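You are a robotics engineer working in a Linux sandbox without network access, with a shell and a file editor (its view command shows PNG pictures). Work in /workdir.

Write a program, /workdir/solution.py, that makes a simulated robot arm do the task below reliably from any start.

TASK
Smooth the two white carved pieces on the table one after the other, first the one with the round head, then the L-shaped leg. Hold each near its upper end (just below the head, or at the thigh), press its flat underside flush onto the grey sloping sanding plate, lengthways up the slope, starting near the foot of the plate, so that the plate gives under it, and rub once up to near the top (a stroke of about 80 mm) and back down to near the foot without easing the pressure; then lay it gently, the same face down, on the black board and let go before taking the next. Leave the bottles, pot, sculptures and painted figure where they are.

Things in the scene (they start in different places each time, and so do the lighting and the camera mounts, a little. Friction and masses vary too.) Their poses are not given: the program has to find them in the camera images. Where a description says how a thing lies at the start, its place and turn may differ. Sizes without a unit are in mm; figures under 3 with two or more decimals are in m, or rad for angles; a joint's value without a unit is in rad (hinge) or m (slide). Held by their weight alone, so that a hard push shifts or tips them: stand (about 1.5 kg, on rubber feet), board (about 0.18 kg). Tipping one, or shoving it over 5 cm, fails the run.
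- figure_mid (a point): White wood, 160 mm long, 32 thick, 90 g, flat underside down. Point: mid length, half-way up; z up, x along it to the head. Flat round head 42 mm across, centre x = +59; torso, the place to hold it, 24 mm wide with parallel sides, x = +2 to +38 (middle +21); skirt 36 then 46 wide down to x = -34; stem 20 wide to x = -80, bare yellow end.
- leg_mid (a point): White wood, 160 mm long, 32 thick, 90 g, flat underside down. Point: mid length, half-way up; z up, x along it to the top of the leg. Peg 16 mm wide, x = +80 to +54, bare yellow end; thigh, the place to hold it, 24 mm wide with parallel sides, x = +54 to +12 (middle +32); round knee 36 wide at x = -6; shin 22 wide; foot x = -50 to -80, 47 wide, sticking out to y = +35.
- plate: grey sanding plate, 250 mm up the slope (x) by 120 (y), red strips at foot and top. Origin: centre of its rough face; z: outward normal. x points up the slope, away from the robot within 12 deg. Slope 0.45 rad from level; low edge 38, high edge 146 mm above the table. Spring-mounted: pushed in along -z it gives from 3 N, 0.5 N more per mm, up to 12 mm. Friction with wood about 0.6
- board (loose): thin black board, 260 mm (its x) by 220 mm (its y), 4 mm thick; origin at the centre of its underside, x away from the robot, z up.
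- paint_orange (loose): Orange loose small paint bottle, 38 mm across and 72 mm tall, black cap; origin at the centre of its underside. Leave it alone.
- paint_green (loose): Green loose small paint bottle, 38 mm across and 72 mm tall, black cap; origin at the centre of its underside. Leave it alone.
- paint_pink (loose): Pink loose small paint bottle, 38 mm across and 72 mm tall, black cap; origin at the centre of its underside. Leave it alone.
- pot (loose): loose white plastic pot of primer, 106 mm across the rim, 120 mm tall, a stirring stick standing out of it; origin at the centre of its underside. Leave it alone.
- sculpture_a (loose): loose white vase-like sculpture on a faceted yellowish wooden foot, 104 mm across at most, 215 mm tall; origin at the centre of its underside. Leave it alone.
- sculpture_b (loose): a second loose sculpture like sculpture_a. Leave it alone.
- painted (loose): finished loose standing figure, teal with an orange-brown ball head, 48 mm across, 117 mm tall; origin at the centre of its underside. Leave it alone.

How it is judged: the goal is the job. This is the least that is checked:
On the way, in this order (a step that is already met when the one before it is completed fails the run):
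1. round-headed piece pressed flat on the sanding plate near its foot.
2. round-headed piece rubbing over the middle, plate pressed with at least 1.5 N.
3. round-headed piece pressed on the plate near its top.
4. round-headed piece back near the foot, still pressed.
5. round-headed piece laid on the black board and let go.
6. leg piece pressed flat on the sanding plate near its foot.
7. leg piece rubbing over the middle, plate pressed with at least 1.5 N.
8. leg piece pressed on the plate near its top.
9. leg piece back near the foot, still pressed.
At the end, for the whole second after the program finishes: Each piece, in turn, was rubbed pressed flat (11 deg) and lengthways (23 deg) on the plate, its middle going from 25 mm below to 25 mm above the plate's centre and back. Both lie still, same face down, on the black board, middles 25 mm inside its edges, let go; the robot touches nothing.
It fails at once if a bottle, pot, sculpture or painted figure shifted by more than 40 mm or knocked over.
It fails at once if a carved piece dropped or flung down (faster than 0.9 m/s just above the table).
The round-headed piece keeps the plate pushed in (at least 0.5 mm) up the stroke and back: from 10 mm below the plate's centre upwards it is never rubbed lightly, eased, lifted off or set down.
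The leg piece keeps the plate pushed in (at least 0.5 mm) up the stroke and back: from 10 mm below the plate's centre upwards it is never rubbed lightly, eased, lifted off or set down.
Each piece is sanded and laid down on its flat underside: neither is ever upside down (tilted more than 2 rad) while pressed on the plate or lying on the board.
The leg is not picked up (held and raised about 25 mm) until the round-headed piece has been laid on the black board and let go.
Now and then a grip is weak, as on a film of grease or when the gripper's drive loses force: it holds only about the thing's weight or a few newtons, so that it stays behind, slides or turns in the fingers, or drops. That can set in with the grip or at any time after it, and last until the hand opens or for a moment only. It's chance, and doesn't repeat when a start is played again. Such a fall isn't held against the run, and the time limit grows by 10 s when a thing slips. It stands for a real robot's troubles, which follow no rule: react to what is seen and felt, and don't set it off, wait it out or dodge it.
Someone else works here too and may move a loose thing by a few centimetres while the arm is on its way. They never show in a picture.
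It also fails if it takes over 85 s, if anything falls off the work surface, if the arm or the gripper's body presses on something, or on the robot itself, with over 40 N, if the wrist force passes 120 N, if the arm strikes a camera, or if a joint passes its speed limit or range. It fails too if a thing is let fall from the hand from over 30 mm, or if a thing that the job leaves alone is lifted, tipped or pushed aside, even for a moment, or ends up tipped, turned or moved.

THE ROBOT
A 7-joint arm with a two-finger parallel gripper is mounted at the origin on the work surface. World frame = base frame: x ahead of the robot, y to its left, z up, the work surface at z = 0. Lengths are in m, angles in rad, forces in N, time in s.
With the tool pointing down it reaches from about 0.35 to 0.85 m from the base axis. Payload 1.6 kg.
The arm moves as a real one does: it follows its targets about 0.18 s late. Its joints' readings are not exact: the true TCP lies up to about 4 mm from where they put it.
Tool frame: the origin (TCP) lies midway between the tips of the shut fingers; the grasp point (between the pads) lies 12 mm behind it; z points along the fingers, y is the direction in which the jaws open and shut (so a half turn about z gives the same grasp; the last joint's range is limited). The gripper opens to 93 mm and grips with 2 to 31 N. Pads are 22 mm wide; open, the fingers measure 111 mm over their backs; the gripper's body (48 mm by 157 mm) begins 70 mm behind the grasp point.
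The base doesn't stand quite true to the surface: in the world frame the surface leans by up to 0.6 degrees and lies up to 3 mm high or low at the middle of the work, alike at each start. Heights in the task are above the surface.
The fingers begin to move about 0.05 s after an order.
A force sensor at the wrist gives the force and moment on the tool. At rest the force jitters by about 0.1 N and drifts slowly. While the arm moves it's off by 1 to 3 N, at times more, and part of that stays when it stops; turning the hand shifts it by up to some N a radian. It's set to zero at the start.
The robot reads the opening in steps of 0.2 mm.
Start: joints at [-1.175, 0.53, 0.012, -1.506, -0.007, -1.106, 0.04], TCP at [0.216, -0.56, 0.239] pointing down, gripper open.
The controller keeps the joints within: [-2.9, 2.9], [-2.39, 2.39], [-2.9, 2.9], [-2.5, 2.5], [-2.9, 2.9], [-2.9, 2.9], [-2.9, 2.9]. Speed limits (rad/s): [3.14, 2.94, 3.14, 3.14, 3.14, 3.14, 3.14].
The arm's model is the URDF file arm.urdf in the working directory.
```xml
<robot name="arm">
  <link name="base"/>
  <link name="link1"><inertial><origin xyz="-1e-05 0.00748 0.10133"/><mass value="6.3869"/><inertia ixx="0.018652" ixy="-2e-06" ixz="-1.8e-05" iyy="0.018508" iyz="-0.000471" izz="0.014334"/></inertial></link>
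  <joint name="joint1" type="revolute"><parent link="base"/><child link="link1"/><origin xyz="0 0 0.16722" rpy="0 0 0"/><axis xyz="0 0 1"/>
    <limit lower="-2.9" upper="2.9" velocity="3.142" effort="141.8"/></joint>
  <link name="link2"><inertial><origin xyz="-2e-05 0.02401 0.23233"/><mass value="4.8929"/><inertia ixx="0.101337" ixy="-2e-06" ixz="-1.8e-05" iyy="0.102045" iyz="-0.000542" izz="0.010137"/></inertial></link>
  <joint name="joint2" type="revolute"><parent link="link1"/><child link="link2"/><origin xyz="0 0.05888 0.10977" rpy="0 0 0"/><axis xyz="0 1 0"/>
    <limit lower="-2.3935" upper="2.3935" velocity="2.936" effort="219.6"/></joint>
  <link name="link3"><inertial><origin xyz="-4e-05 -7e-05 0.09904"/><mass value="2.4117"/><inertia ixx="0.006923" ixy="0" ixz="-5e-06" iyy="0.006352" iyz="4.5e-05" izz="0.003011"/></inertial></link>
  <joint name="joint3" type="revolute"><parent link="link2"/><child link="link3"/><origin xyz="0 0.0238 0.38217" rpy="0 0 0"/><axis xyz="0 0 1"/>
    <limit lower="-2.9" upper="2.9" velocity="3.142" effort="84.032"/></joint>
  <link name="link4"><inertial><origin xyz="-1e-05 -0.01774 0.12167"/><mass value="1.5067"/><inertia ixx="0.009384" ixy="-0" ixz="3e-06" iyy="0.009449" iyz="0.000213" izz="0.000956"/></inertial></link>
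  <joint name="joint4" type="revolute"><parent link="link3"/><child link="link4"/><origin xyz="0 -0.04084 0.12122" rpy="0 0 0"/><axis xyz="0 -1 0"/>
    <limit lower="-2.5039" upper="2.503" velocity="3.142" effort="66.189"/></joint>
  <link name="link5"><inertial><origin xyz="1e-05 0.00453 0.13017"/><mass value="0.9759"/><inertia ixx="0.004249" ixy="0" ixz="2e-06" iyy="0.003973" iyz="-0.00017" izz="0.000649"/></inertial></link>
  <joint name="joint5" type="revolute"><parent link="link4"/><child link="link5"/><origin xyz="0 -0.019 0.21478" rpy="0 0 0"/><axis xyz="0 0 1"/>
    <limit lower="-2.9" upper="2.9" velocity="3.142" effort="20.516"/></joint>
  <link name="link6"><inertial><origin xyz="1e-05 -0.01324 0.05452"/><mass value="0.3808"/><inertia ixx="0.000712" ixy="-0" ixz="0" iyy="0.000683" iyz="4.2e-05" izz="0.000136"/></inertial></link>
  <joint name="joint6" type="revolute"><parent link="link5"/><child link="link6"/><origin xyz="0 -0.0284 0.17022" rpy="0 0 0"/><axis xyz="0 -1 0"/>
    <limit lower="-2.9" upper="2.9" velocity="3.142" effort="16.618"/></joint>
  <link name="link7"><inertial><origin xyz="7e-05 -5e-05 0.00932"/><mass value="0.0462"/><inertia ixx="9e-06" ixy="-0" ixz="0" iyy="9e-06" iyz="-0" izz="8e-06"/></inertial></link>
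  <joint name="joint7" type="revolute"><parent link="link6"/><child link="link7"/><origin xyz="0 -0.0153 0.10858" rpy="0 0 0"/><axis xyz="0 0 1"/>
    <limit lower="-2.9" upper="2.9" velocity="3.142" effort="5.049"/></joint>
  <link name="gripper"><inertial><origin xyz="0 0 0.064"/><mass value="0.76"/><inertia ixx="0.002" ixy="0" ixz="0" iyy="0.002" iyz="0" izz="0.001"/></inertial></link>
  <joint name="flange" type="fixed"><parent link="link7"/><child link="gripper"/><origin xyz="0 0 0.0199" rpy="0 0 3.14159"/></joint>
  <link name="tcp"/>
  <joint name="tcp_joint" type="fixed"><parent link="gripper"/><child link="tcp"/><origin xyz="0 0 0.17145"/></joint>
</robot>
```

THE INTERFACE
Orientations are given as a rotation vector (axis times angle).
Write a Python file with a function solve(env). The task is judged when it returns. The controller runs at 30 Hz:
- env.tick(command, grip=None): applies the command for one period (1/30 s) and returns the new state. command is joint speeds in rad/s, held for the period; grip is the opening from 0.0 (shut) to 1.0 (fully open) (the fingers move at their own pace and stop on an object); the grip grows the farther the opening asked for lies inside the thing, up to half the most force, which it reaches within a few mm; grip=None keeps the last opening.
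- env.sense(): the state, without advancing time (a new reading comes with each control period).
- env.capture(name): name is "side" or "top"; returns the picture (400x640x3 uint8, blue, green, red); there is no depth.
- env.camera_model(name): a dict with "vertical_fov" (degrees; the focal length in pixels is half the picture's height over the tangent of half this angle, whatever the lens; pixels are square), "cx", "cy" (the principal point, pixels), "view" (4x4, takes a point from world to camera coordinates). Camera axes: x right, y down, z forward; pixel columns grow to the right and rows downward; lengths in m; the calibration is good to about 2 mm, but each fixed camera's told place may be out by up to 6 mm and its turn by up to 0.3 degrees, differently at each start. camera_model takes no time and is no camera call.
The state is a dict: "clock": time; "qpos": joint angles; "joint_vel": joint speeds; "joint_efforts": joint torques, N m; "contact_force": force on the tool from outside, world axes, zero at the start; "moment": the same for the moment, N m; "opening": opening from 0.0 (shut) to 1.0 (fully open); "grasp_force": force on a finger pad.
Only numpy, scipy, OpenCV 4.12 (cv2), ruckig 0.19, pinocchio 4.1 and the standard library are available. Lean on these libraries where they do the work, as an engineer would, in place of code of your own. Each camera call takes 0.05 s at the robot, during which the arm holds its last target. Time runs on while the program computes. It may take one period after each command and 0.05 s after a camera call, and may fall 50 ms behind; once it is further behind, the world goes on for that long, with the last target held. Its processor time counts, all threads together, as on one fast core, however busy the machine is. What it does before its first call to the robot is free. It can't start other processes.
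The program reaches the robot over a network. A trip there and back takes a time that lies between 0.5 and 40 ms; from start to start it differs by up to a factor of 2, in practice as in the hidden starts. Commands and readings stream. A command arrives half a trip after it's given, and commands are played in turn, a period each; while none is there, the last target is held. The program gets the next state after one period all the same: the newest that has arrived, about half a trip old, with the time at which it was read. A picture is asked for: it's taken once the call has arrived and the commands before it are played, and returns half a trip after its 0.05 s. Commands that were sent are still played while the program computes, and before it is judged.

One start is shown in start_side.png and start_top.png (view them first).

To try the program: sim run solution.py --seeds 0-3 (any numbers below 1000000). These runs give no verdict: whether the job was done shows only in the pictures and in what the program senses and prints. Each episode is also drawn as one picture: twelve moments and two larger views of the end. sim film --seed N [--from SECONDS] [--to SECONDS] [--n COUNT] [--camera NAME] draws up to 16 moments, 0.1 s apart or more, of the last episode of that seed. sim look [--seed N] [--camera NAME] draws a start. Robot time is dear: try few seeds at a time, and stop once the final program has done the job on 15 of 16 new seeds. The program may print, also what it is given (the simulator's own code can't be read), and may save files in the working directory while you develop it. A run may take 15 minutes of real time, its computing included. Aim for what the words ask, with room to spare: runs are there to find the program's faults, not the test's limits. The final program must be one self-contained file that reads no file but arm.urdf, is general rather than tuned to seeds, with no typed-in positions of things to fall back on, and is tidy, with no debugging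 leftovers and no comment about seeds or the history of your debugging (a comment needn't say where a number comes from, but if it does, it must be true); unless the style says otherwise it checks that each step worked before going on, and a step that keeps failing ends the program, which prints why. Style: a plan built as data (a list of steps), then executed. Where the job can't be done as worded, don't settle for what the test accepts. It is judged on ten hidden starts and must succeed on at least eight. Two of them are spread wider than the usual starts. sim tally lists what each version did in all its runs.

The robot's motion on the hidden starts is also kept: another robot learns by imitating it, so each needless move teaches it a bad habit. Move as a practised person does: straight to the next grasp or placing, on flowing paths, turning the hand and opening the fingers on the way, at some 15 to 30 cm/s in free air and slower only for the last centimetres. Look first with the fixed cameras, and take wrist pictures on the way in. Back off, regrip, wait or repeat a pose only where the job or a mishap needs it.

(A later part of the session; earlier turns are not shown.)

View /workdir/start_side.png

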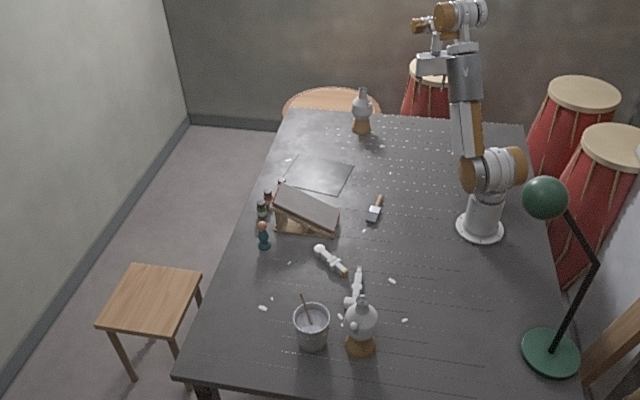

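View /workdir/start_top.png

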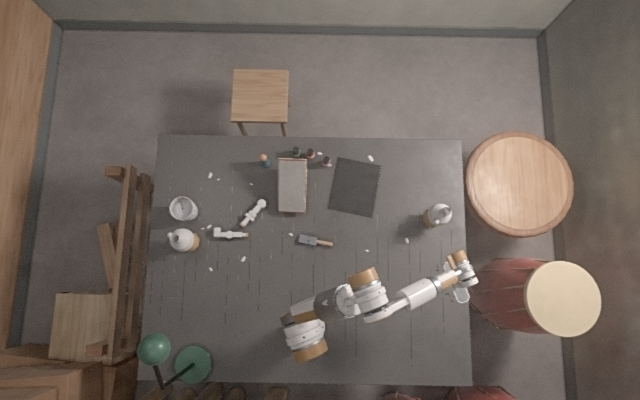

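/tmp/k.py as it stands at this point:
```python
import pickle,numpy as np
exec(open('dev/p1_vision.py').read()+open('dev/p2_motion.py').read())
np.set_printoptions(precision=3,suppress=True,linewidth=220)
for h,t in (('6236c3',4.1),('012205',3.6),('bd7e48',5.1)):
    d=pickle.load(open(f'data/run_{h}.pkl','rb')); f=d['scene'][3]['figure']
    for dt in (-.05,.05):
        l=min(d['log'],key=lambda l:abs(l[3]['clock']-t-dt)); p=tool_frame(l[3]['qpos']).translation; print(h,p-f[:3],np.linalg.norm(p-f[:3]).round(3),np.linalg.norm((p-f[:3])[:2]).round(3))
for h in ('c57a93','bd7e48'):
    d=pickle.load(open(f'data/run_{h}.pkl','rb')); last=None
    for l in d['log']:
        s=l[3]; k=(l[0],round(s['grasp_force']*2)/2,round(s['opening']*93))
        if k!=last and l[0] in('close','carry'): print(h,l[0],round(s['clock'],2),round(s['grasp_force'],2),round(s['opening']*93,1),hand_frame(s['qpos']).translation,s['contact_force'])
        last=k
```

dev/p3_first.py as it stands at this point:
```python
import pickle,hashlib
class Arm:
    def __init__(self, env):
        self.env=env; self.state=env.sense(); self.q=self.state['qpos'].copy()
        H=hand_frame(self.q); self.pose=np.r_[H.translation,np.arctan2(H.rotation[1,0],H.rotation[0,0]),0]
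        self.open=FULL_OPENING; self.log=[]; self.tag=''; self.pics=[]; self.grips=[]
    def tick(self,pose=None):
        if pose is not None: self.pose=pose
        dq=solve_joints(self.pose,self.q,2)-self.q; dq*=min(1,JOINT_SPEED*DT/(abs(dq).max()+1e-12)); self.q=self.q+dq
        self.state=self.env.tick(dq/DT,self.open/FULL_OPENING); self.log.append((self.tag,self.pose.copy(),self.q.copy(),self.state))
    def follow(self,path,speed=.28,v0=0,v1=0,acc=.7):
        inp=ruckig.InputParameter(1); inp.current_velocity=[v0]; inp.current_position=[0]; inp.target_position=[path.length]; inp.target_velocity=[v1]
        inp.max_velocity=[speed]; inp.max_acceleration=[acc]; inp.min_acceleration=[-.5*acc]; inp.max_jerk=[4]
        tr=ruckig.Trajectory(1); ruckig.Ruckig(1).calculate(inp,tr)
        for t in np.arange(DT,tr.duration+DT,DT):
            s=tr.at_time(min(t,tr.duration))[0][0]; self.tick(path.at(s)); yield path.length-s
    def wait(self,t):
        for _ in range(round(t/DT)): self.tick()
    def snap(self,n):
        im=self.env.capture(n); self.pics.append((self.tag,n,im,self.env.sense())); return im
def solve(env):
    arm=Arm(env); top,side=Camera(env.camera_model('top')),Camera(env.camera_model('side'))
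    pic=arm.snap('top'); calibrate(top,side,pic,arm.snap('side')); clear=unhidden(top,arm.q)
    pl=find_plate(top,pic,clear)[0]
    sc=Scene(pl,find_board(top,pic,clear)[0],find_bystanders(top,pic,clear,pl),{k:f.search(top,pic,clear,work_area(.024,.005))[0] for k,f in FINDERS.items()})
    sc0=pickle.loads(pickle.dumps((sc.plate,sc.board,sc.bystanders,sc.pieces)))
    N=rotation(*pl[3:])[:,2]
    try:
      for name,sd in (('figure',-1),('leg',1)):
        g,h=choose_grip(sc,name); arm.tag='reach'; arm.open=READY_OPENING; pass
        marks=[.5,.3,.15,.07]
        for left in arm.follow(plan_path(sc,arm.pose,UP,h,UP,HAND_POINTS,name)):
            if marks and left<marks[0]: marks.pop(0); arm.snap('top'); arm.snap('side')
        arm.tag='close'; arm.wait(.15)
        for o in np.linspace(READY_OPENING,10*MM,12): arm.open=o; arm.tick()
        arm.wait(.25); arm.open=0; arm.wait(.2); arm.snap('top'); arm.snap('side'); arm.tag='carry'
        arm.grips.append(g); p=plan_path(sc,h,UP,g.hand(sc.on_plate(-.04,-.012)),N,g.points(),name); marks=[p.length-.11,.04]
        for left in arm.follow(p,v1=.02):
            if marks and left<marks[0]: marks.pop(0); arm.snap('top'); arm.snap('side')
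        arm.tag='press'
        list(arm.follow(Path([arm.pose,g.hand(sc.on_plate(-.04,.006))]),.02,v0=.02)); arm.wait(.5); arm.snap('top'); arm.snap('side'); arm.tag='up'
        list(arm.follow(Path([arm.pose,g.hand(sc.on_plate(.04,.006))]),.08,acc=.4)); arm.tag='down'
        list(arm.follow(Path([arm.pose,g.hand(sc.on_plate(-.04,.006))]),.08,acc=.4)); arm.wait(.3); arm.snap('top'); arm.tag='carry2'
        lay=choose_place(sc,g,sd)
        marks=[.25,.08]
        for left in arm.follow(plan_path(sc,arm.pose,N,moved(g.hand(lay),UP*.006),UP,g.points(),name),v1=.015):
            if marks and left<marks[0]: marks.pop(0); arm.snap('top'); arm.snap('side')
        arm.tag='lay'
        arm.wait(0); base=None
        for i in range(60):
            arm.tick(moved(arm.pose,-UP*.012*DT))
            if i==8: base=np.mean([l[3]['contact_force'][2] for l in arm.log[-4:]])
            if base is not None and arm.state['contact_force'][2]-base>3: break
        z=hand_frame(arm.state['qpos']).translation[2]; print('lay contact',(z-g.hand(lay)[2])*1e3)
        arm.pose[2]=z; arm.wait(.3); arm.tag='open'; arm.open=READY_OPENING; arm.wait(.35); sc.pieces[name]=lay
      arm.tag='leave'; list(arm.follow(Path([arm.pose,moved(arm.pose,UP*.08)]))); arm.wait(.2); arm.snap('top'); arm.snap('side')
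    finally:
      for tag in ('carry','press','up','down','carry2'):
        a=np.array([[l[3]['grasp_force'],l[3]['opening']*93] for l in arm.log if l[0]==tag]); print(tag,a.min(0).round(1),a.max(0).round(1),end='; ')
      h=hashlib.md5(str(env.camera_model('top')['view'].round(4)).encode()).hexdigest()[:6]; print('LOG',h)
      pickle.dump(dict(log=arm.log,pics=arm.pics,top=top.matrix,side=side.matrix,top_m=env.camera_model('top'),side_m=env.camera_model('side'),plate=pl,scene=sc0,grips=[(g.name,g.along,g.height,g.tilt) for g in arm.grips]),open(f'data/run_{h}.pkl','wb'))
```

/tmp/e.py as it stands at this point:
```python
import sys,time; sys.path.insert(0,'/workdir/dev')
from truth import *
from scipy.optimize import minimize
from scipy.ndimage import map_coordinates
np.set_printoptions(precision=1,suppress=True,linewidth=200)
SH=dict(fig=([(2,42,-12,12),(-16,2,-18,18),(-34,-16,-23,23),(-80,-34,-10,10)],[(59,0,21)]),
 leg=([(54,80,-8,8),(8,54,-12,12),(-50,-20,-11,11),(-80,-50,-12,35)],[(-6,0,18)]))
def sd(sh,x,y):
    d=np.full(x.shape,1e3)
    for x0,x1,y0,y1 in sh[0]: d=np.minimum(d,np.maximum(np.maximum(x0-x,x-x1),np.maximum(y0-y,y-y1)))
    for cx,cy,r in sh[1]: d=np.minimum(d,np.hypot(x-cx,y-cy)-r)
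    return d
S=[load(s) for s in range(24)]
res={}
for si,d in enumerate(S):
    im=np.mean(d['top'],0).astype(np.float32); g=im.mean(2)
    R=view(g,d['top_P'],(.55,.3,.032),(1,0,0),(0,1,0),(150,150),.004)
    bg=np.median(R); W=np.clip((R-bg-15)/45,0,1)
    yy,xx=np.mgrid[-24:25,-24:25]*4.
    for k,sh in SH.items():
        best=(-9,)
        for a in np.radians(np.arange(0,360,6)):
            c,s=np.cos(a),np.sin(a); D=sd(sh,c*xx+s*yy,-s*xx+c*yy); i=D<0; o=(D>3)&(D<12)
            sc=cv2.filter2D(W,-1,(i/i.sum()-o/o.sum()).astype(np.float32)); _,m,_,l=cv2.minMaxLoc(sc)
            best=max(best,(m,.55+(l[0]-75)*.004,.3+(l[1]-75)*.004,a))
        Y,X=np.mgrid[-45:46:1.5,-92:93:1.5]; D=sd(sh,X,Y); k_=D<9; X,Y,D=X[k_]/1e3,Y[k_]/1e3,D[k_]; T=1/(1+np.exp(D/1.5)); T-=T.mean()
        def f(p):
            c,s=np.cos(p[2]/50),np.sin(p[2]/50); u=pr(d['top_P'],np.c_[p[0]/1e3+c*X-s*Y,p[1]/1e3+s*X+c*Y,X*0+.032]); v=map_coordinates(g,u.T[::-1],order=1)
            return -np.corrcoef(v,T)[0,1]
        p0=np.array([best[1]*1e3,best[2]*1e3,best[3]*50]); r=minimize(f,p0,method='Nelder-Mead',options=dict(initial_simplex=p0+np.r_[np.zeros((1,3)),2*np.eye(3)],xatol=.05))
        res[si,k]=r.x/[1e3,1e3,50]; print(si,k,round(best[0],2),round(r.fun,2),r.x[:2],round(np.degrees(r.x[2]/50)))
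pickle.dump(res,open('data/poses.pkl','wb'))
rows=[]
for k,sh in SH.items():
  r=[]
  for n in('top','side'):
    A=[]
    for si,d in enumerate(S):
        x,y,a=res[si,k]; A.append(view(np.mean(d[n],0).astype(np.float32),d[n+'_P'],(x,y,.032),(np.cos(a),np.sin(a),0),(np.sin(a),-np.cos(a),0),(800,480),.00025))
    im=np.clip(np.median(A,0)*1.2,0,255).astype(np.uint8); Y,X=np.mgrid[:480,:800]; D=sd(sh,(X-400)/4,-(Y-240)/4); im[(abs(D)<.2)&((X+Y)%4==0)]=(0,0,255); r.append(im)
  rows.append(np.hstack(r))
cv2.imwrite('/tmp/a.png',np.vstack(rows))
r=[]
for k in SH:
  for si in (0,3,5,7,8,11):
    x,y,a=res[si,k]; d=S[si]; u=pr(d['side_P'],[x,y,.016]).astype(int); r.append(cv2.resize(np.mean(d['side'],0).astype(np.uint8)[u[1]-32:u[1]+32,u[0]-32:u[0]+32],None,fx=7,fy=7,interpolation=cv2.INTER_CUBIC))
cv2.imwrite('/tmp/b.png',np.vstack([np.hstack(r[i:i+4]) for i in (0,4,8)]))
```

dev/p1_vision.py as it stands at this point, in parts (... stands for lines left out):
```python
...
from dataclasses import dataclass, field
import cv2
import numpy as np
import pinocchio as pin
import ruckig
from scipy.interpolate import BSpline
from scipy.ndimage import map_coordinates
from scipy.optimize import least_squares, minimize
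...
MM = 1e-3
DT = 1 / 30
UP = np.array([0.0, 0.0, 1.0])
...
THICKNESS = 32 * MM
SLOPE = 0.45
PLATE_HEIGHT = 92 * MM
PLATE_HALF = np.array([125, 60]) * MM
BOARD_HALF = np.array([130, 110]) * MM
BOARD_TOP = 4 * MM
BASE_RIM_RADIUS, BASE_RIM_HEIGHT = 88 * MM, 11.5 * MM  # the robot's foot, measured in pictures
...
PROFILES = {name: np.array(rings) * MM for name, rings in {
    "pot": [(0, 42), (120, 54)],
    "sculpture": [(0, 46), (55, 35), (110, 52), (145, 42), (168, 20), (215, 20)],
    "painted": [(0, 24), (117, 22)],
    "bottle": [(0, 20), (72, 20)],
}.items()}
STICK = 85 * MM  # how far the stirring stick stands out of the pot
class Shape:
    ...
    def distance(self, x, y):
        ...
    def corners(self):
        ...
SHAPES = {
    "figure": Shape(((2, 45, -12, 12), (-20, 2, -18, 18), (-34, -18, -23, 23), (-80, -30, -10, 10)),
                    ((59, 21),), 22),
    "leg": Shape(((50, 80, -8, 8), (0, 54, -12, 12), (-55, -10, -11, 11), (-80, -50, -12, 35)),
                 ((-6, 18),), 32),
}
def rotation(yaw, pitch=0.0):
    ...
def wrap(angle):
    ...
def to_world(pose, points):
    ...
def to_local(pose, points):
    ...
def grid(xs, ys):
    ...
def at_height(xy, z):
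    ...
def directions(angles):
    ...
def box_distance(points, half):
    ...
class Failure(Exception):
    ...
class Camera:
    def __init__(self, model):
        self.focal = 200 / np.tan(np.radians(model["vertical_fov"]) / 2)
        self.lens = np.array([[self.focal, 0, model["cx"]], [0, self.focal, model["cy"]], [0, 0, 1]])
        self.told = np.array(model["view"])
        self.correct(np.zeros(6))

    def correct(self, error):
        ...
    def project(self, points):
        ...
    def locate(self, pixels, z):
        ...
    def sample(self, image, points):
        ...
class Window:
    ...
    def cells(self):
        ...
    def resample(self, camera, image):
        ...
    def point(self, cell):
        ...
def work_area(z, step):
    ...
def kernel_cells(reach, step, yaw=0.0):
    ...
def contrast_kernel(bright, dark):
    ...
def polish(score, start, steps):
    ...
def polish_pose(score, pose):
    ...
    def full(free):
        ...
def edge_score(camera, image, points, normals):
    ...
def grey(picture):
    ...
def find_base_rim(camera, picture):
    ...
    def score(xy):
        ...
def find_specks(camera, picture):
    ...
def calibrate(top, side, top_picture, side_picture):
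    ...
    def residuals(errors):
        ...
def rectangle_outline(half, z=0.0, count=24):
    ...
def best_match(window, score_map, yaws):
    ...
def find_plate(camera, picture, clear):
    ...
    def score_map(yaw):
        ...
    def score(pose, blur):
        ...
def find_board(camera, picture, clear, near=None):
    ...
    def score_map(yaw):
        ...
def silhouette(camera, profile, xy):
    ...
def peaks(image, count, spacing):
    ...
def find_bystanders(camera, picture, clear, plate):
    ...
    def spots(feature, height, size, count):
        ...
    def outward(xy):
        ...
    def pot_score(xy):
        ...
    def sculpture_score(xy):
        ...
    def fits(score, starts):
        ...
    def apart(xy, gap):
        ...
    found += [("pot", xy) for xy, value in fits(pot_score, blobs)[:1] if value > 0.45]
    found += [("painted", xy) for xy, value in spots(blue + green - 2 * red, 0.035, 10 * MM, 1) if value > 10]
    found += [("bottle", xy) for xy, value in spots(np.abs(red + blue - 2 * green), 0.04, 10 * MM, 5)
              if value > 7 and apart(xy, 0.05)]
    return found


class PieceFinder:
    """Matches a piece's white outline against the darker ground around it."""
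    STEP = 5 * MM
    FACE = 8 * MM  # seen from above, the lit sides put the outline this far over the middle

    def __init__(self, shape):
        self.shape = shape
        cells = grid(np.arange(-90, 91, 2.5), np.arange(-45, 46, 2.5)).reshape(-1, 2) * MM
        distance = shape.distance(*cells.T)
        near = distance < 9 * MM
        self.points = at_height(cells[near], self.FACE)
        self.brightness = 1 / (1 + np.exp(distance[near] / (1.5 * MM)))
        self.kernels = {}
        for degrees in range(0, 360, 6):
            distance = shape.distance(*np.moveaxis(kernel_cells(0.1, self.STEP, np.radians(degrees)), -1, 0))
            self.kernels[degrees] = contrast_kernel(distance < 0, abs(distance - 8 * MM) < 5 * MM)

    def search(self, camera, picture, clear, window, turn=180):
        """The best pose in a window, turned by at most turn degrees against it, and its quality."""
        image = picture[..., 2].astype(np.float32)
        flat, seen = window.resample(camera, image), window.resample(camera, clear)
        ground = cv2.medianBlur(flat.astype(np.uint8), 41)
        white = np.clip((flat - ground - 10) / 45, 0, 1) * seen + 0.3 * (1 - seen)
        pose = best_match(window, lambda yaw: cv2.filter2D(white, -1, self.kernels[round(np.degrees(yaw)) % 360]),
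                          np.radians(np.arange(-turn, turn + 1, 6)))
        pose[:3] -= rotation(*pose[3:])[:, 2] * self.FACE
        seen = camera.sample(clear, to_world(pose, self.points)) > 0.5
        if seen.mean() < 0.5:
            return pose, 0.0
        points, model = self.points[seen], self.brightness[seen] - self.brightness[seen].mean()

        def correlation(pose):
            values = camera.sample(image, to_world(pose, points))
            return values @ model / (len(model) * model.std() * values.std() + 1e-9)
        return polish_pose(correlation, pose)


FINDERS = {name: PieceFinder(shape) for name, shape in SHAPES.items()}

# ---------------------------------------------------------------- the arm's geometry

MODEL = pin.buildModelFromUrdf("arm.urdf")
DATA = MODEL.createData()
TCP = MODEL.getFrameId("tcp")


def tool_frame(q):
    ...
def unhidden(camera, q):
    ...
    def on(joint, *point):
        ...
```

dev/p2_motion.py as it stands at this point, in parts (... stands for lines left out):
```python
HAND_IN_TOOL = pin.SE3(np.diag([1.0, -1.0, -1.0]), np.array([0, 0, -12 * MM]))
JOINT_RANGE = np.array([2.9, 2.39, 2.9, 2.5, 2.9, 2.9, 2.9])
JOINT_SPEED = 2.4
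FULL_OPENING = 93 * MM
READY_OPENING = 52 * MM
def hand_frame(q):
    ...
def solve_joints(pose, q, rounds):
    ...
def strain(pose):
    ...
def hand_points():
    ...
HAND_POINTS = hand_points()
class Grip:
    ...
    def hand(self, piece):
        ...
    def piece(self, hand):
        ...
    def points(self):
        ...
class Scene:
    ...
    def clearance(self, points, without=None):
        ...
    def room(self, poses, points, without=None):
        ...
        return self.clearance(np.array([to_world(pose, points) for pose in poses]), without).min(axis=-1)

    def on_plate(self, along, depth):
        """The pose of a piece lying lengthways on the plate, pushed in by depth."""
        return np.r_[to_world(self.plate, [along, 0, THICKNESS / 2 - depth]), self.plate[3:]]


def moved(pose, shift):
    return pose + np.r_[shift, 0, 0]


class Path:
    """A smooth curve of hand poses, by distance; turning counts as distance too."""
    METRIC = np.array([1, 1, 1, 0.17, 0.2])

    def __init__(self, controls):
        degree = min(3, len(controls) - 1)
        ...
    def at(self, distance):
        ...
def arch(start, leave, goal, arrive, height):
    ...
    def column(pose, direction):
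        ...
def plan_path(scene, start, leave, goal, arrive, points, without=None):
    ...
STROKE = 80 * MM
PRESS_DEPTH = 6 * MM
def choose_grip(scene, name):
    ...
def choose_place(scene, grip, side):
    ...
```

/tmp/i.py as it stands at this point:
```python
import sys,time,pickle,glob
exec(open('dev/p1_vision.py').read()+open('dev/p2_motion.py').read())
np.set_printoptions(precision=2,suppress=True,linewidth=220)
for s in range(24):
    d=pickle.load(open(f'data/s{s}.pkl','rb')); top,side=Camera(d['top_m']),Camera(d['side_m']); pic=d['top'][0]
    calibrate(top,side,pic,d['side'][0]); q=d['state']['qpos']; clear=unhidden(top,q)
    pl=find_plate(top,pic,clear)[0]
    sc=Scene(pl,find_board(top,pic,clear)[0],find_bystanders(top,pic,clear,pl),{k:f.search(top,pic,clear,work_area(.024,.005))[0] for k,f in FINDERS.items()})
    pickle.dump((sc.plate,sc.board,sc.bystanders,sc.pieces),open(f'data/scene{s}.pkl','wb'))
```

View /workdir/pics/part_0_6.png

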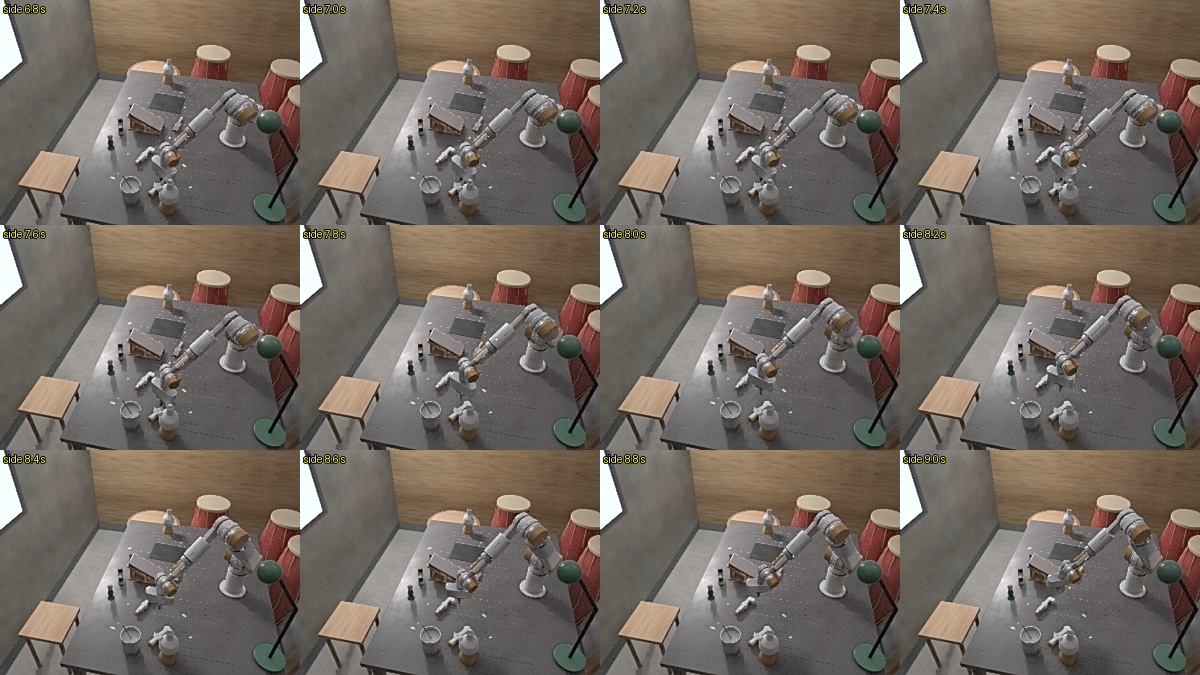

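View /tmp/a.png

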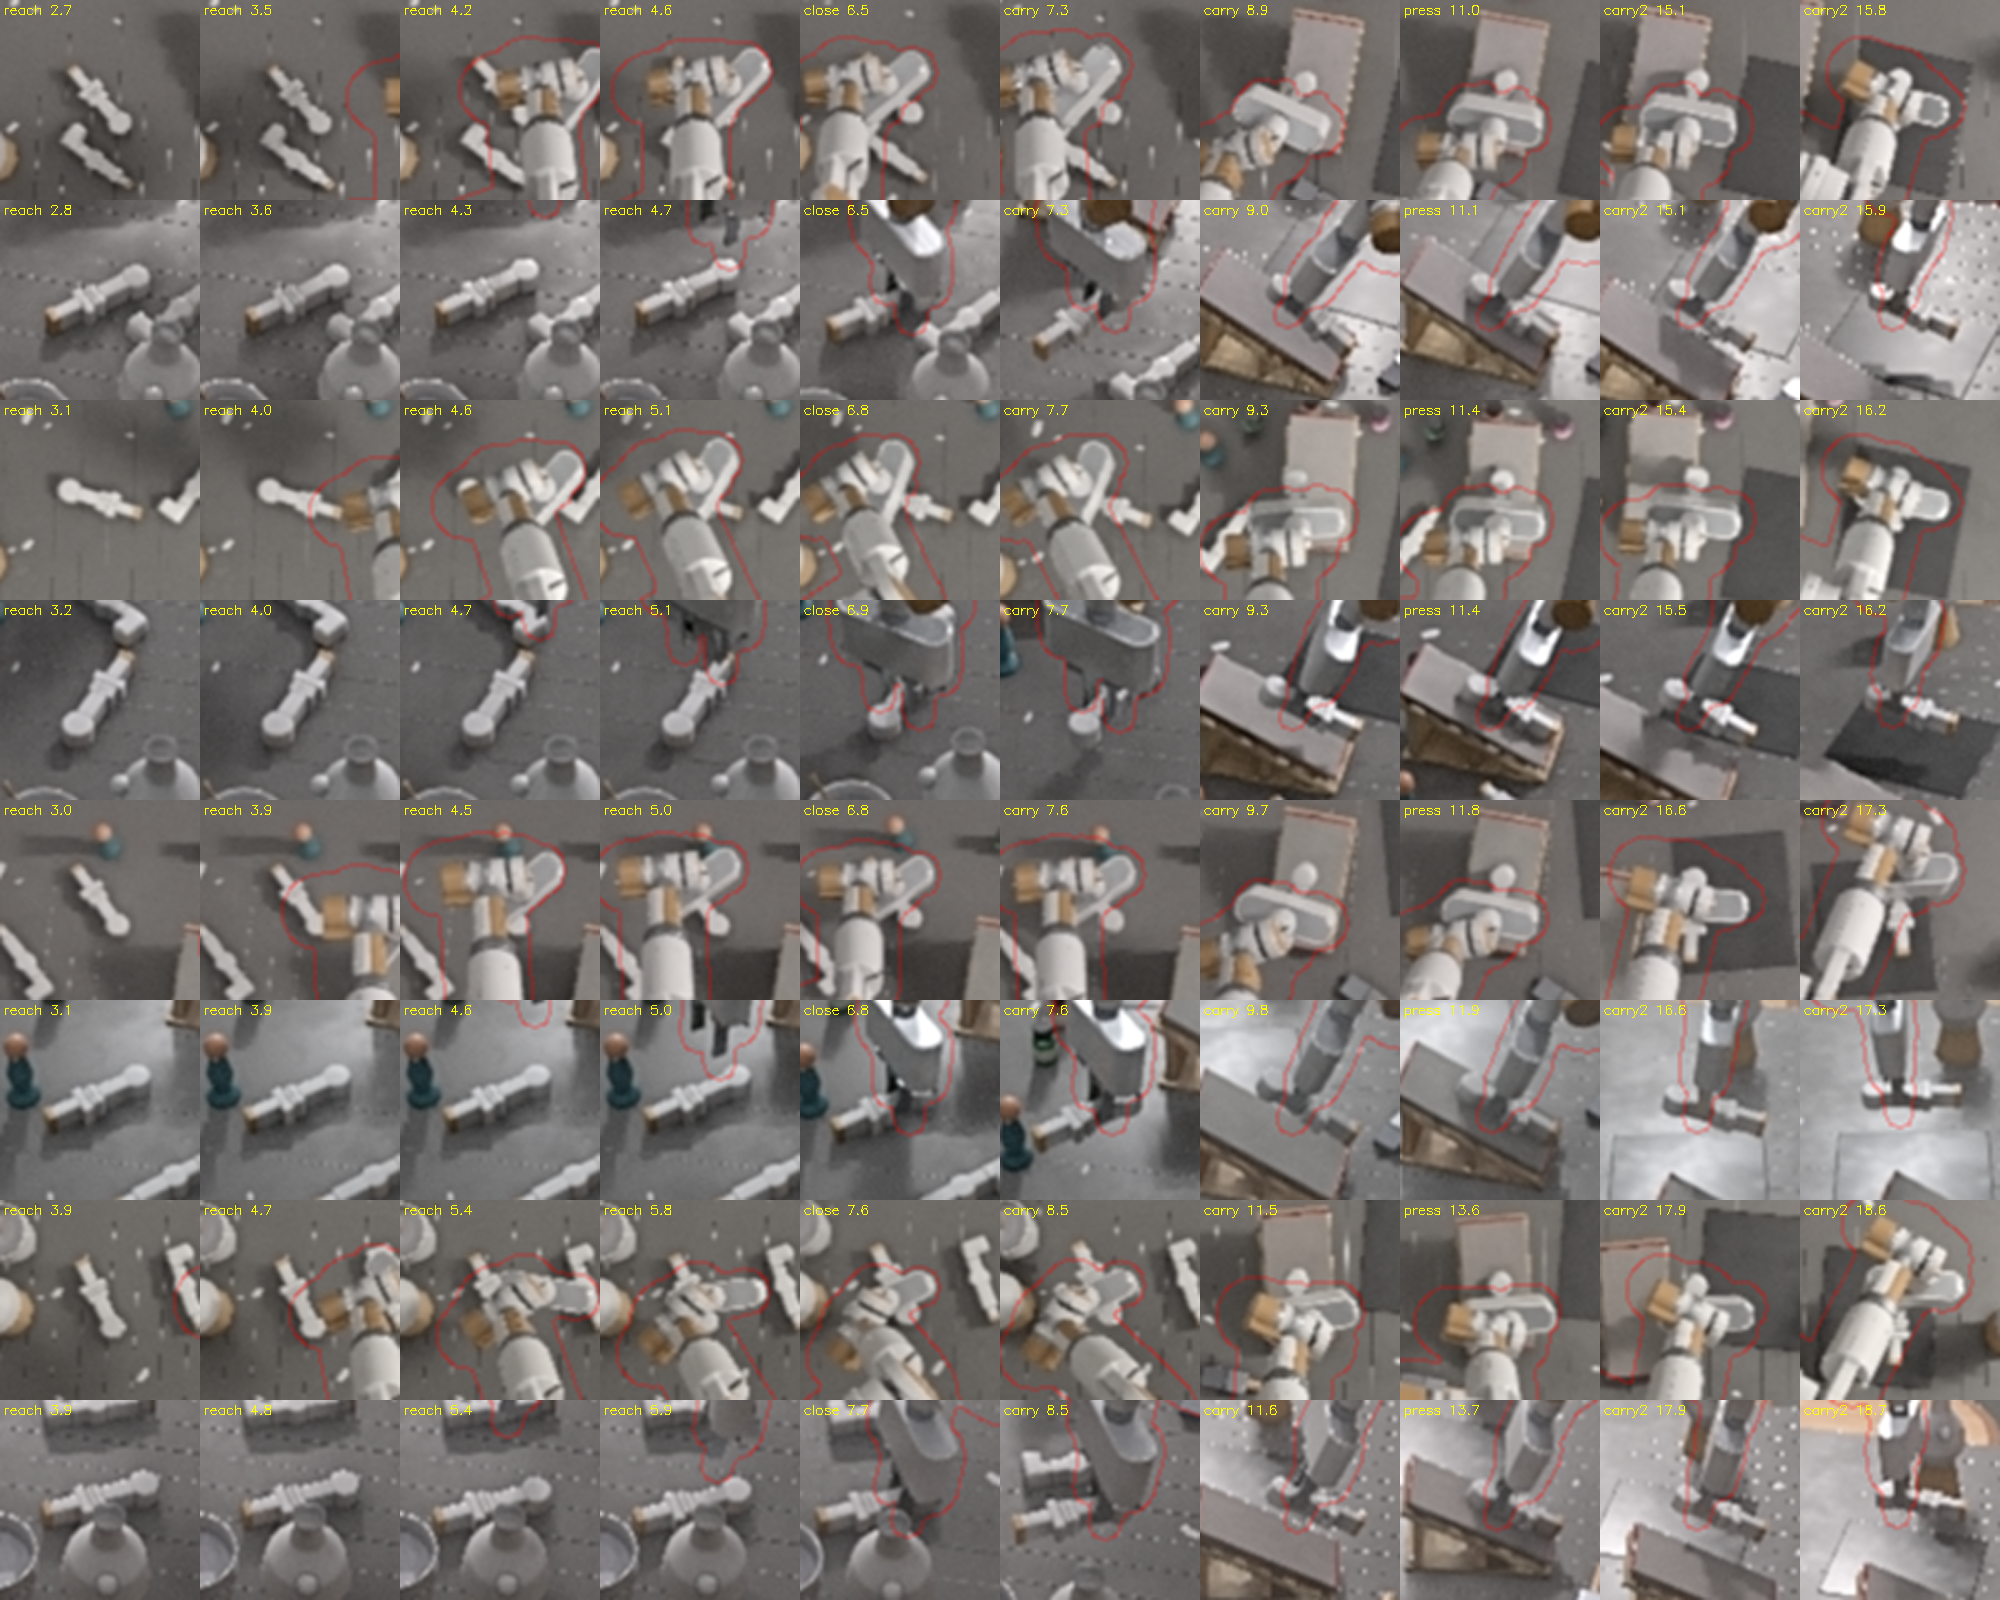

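```bash
cd /workdir; python3 - <<'E'
s=open('dev/p3_first.py').read()
a=s.index("arm.snap('top'); arm.snap('side'); arm.tag='up'"); b=s.index("    finally:")
s=s[:a]+"""arm.tag='up'
        list(arm.follow(Path([arm.pose,g.hand(sc.on_plate(.06,.006))]),.05,acc=.4)); arm.tag='down'
        list(arm.follow(Path([arm.pose,g.hand(sc.on_plate(-.06,.006))]),.05,acc=.4))
        list(arm.follow(Path([arm.pose,g.hand(sc.on_plate(0,.006))]),.05,acc=.4)); arm.tag='carry2'
        list(arm.follow(Path([arm.pose,g.hand(sc.on_plate(0,0))]),.05,acc=.4)); arm.wait(.3); arm.open=READY_OPENING
        for i in range(6): arm.snap('side'); arm.snap('top'); arm.wait(.2)
        break
"""+s[b:]
open('/tmp/p3.py','w').write(s)
E
cat dev/p1_vision.py dev/p2_motion.py /tmp/p3.py > probe2.py; sim run probe2.py --seeds 5; python3 dev/plot.py e7b467 9 22 /tmp/a.png; python3 - <<'E'
import pickle,cv2,numpy as np
d=pickle.load(open('/workdir/data/run_e7b467.pkl','rb'))
P=[p for p in d['pics'] if p[1]=='side'][-6:]
cv2.imwrite('/tmp/b.png',np.hstack([cv2.resize(p[2][160:250,260:350],None,fx=3.6,fy=3.6,interpolation=cv2.INTER_CUBIC) for p in P]))
E
```

View /tmp/a.png

View /tmp/b.png

```text
seed 5: ran (21.68 s, 0.42 s of it while the program computed)
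  peaks (forces smoothed over 0.04 s; joint_speed as a share of its limit): {'wrist_N': 6.97, 'joint_speed': 0.2}
  printed:
    carry [ 7.2 23.8] [15.5 24. ]; press [15.5 23.8] [15.5 23.8]; up [15.5 23.8] [15.5 23.8]; down [15.5 23.8] [15.5 23.8]; carry2 [ 0.  23.8] [15.5 52. ]; LOG e7b467
seed 5 drawn, picture: /workdir/pics/film_34_5.png
1 run
```

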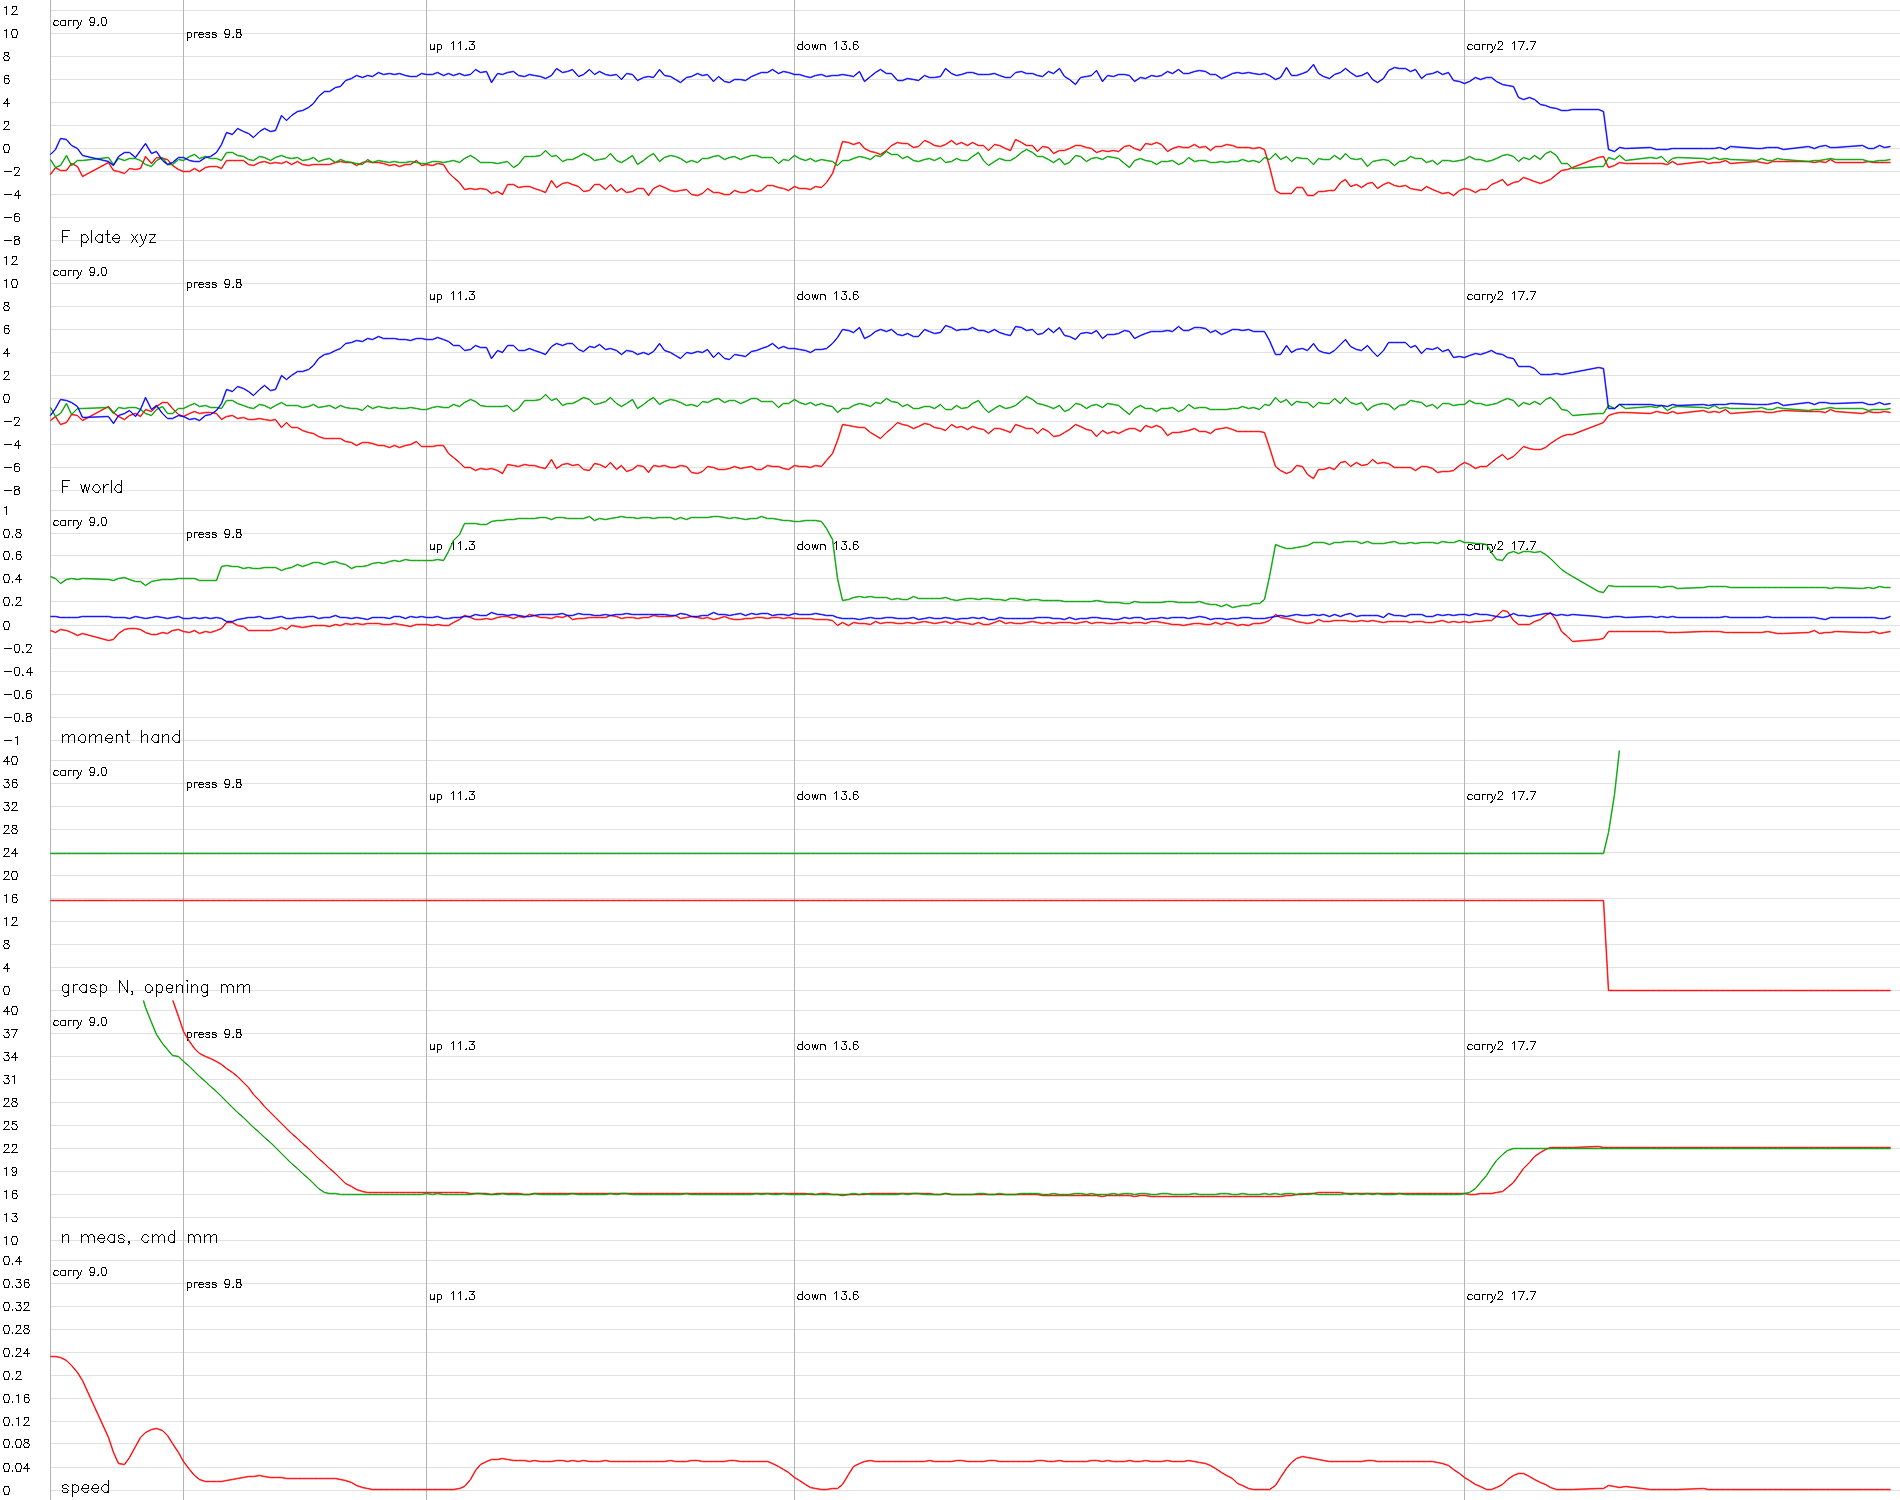

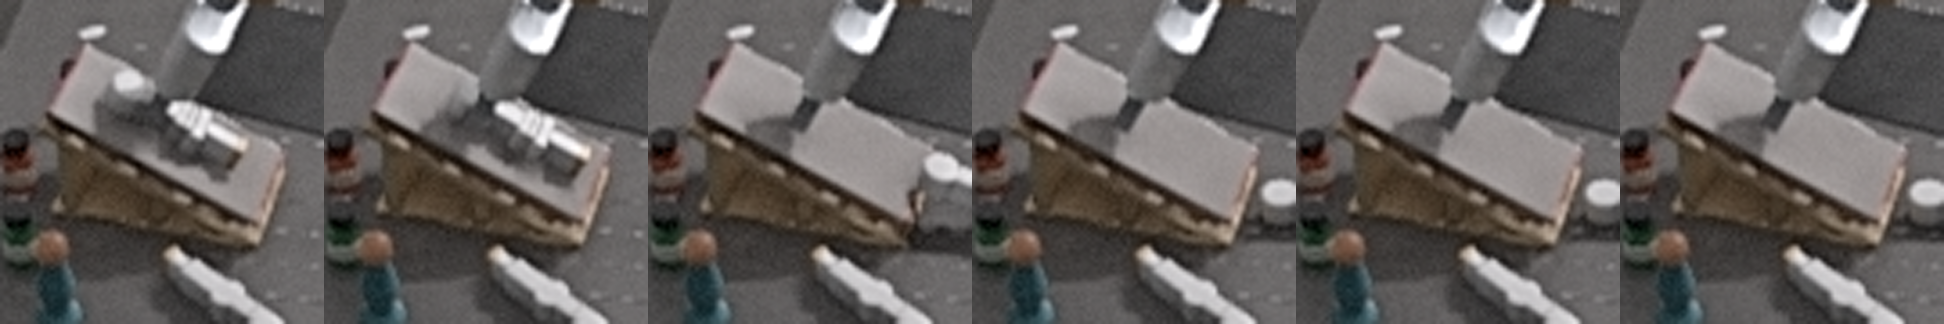

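```bash
cd /workdir; cat > /tmp/k.py <<'E'
import pickle,numpy as np
exec(open('dev/p1_vision.py').read()+open('dev/p2_motion.py').read())
np.set_printoptions(precision=3,suppress=True,linewidth=220)
d=pickle.load(open(f'data/run_e7b467.pkl','rb'))
for l in d['log']:
    s=l[3]
    if l[0] in('carry','close') and 0<s['grasp_force']<15.3: print(l[0],round(s['clock'],2),round(s['grasp_force'],2),round(s['opening']*93,1),hand_frame(s['qpos']).translation,s['contact_force'])
for l in d['log']:
    s=l[3]
    if l[0]=='carry2' and s['opening']*93>24.1 and s['opening']*93<51: print(s['clock'],s['opening']*93)
E
python3 /tmp/k.py
python3 - <<'E'
s=open('/workdir/dev/p1_vision.py').read()
a=s.index('class PieceFinder'); b=s.index('FINDERS =')
s=s[:a]+'''class PieceFinder:
    """Matches a piece's white upper face against the darker walls and ground around it."""
    STEP = 5 * MM
    TURN = 6  # degrees between the headings tried

    def __init__(self, shape):
        cells = grid(np.arange(-90, 91, 2.5), np.arange(-45, 46, 2.5)).reshape(-1, 2) * MM
        distance = shape.distance(*cells.T)
        self.cells = cells[distance < 8 * MM]
        self.brightness = 1 / (1 + np.exp((distance[distance < 8 * MM] + MM) / (1.5 * MM)))
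        self.kernels = {}
        for degrees in range(0, 360, self.TURN):
            distance = shape.distance(*np.moveaxis(kernel_cells(0.1, self.STEP, np.radians(degrees)), -1, 0))
            self.kernels[degrees] = contrast_kernel(distance < 0, abs(distance - 6 * MM) < 5 * MM)

    def search(self, camera, picture, clear, window, turn=180):
        """The best pose whose middle lies in a window, turned by at most turn degrees against it."""
        face = 8 * MM if camera.overhead else 14 * MM  # from above, the lit walls look like part of the face
        window = Window(moved(window.pose, UP * face), np.add(window.half, 0.1), self.STEP)
        image = picture[..., 2].astype(np.float32)
        flat, seen = window.resample(camera, image), window.resample(camera, clear)
        white = np.clip(flat - cv2.blur(flat * seen, (13, 13)) / (cv2.blur(seen, (13, 13)) + 1e-3), -25, 35) * seen
        inner, margin = Window(window.pose, window.half - 0.1, self.STEP), round(0.1 / self.STEP)

        def score_map(yaw):
            kernel = self.kernels[round(np.degrees(yaw)) % 360]
            return cv2.filter2D(white, -1, kernel)[margin:-margin, margin:-margin]
        pose = moved(best_match(inner, score_map, np.radians(np.arange(-turn, turn + 1, self.TURN))), -UP * face)
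        seen = camera.sample(clear, to_world(pose, at_height(self.cells, face))) > 0.5
        if seen.mean() < 0.4:
            return pose, 0.0
        points, model = at_height(self.cells[seen], face), self.brightness[seen] - self.brightness[seen].mean()

        def correlation(pose):
            values = camera.sample(image, to_world(pose, points))
            return values @ model / (len(model) * model.std() * values.std() + 1e-9)
        return polish_pose(correlation, pose)


'''+s[b:]
s=s.replace('''        self.correct(np.zeros(6))
''','''        self.overhead = self.told[2, 2] < -0.9
        self.correct(np.zeros(6))
''').replace('''def grid(''','''def moved(pose, shift):
    return pose + np.r_[shift, 0, 0]


def grid(''')
open('/workdir/dev/p1_vision.py','w').write(s)
s=open('/workdir/dev/p2_motion.py').read()
s=s.replace('''def moved(pose, shift):
    return pose + np.r_[shift, 0, 0]


''','')
open('/workdir/dev/p2_motion.py','w').write(s)
E
cat > /tmp/m.py <<'E'
import sys,time,pickle,glob
exec(open('dev/p1_vision.py').read()+open('dev/p2_motion.py').read())
np.set_printoptions(precision=1,suppress=True,linewidth=220)
def hide(camera,clear,by):
    for kind,xy in by:
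        pts=np.vstack([at_height(xy+(r+4*MM)*directions(np.arange(12)*np.pi/6),z) for z,r in PROFILES[kind]]).reshape(-1,12,3)
        for a,b in zip(pts,pts[1:]): cv2.fillConvexPoly(clear,cv2.convexHull(np.round(camera.project(np.vstack([a,b]))).astype(np.int32)),0)
    return clear
rng=np.random.default_rng(0); E=[]
for s in range(24):
    d=pickle.load(open(f'data/s{s}.pkl','rb')); top,side=Camera(d['top_m']),Camera(d['side_m']); pic=d['top'][0]
    calibrate(top,side,pic,d['side'][0]); q=d['state']['qpos']; clear=unhidden(top,q)
    pl,bd,by,_=pickle.load(open(f'data/scene{s}.pkl','rb'))
    cs=hide(side,unhidden(side,q),by); out=[]
    for k,f in FINDERS.items():
        p,v=f.search(top,pic,clear,work_area(.016,.005)); g=p+np.r_[rng.uniform(-.03,.03,2),0,rng.uniform(-.3,.3),0]
        t=time.process_time(); p2,v2=f.search(side,d['side'][1],cs,Window(g,(.05,.05),.005),24); t=time.process_time()-t
        e=(p2-p)[[0,1,3]]*[1e3,1e3,57]; E.append(e)
        out.append(f'{k[:3]} {v:.2f} {v2:.2f} seen {(side.sample(cs,to_world(p,at_height(f.cells,.016)))>.5).mean():.2f} {e} {t*1e3:.0f}ms')
    print(s,*out,sep='\t')
print(np.median(E,0))
E
OMP_NUM_THREADS=1 python3 /tmp/m.py
```

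```text
close 6.3 0.25 25.4 [0.537 0.353 0.023] [-1.101 -1.48   0.317]
carry 7.88 8.94 24.0 [0.546 0.315 0.115] [ 0.834 -1.728  0.069]
carry 7.92 7.19 24.0 [0.546 0.312 0.115] [ 1.299 -1.009 -0.948]
18.6333 27.347307444754342
18.6667 33.917764428234285
18.7 42.0864406779661
18.7333 47.058678395194164
0	fig 0.95 0.88 seen 1.00 [-1.1 -0.8 -0.2] 9ms	leg 0.96 0.92 seen 1.00 [-0.3 -0.9  0.3] 9ms
1	fig 0.95 0.96 seen 1.00 [-0.6 -1.2 -0.1] 8ms	leg 0.93 0.95 seen 1.00 [0.1 0.4 0.7] 8ms
2	fig 0.95 0.96 seen 1.00 [-0.8 -0.7 -0.3] 9ms	leg 0.96 0.89 seen 0.82 [-0.6  0.6  1.6] 8ms
3	fig 0.95 0.95 seen 1.00 [-1.2 -1.2 -0.1] 9ms	leg 0.96 0.96 seen 1.00 [-0.6 -0.9 -0.3] 8ms
4	fig 0.89 0.89 seen 1.00 [-0.8 -0.9 -0.4] 8ms	leg 0.94 0.95 seen 0.86 [-0.6 -0.   0.4] 8ms
5	fig 0.95 0.95 seen 1.00 [-0.6 -0.5 -0.2] 8ms	leg 0.94 0.95 seen 1.00 [ 0.2  0.4 -0.5] 8ms
6	fig 0.94 0.91 seen 0.83 [-0.3 -0.1 -0.1] 8ms	leg 0.96 0.97 seen 1.00 [-0.2 -0.  -0.4] 8ms
7	fig 0.96 0.91 seen 0.99 [-0.8 -2.4 -0.5] 9ms	leg 0.96 0.97 seen 1.00 [ 0.6 -0.3 -0.2] 8ms
8	fig 0.94 0.96 seen 0.93 [-0.7 -1.1 -0.7] 8ms	leg 0.96 0.96 seen 1.00 [-0.7 -1.1 -0.2] 9ms
9	fig 0.95 0.97 seen 0.87 [-1.  -0.5  0. ] 7ms	leg 0.97 0.95 seen 1.00 [ 0.4 -0.3 -0.6] 8ms
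10	fig 0.93 0.92 seen 1.00 [-0.4 -1.1  0.4] 8ms	leg 0.95 0.94 seen 0.93 [-0.2 -1.   0.4] 9ms
11	fig 0.94 0.95 seen 1.00 [-0.3 -0.5 -0.3] 9ms	leg 0.96 0.97 seen 1.00 [-0.  -0.9  0.1] 8ms
12	fig 0.95 0.96 seen 1.00 [-0.6  0.1 -0.1] 8ms	leg 0.93 0.93 seen 1.00 [-2.2  0.3  0.8] 8ms
13	fig 0.92 0.93 seen 1.00 [-0.6 -0.8 -0.2] 9ms	leg 0.94 0.93 seen 0.93 [-0.9  0.5  0.3] 8ms
14	fig 0.95 0.96 seen 1.00 [-0.8 -0.7 -0.6] 9ms	leg 0.89 0.96 seen 1.00 [-1.3  0.3 -1.1] 8ms
15	fig 0.94 0.96 seen 1.00 [-0.5 -0.4 -0.7] 8ms	leg 0.96 0.94 seen 0.51 [ 1.6 -2.9  3.8] 8ms
16	fig 0.92 0.96 seen 1.00 [0.4 0.1 0.1] 8ms	leg 0.96 0.95 seen 0.70 [ 0.6  0.6 -1.5] 7ms
17	fig 0.95 0.93 seen 1.00 [-0.7 -1.4 -0.2] 8ms	leg 0.95 0.94 seen 1.00 [-0.2 -0.2 -0.3] 8ms
18	fig 0.93 0.94 seen 1.00 [-0.3  0.2 -0.9] 8ms	leg 0.96 0.96 seen 1.00 [ 0.4  0.8 -0.6] 9ms
19	fig 0.96 0.90 seen 1.00 [-1.3 -1.6 -0.1] 8ms	leg 0.94 0.95 seen 0.66 [-0.9 -0.3  0.1] 8ms
20	fig 0.94 0.93 seen 1.00 [-0.1 -1.1 -0.4] 8ms	leg 0.89 0.85 seen 1.00 [-0.3 -1.4 -0.3] 8ms
21	fig 0.93 0.93 seen 1.00 [-0.7 -1.5 -0.2] 8ms	leg 0.97 0.92 seen 1.00 [-1.5 -1.1 -0. ] 8ms
22	fig 0.96 0.96 seen 1.00 [-1.  -2.   0.4] 7ms	leg 0.96 0.97 seen 0.67 [-0.6 -1.3  0.2] 8ms
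23	fig 0.95 0.90 seen 1.00 [-1.3 -1.8  0.6] 8ms	leg 0.95 0.86 seen 0.69 [-1.3 -0.2 -0.5] 8ms
[-0.6 -0.7 -0.2]
```

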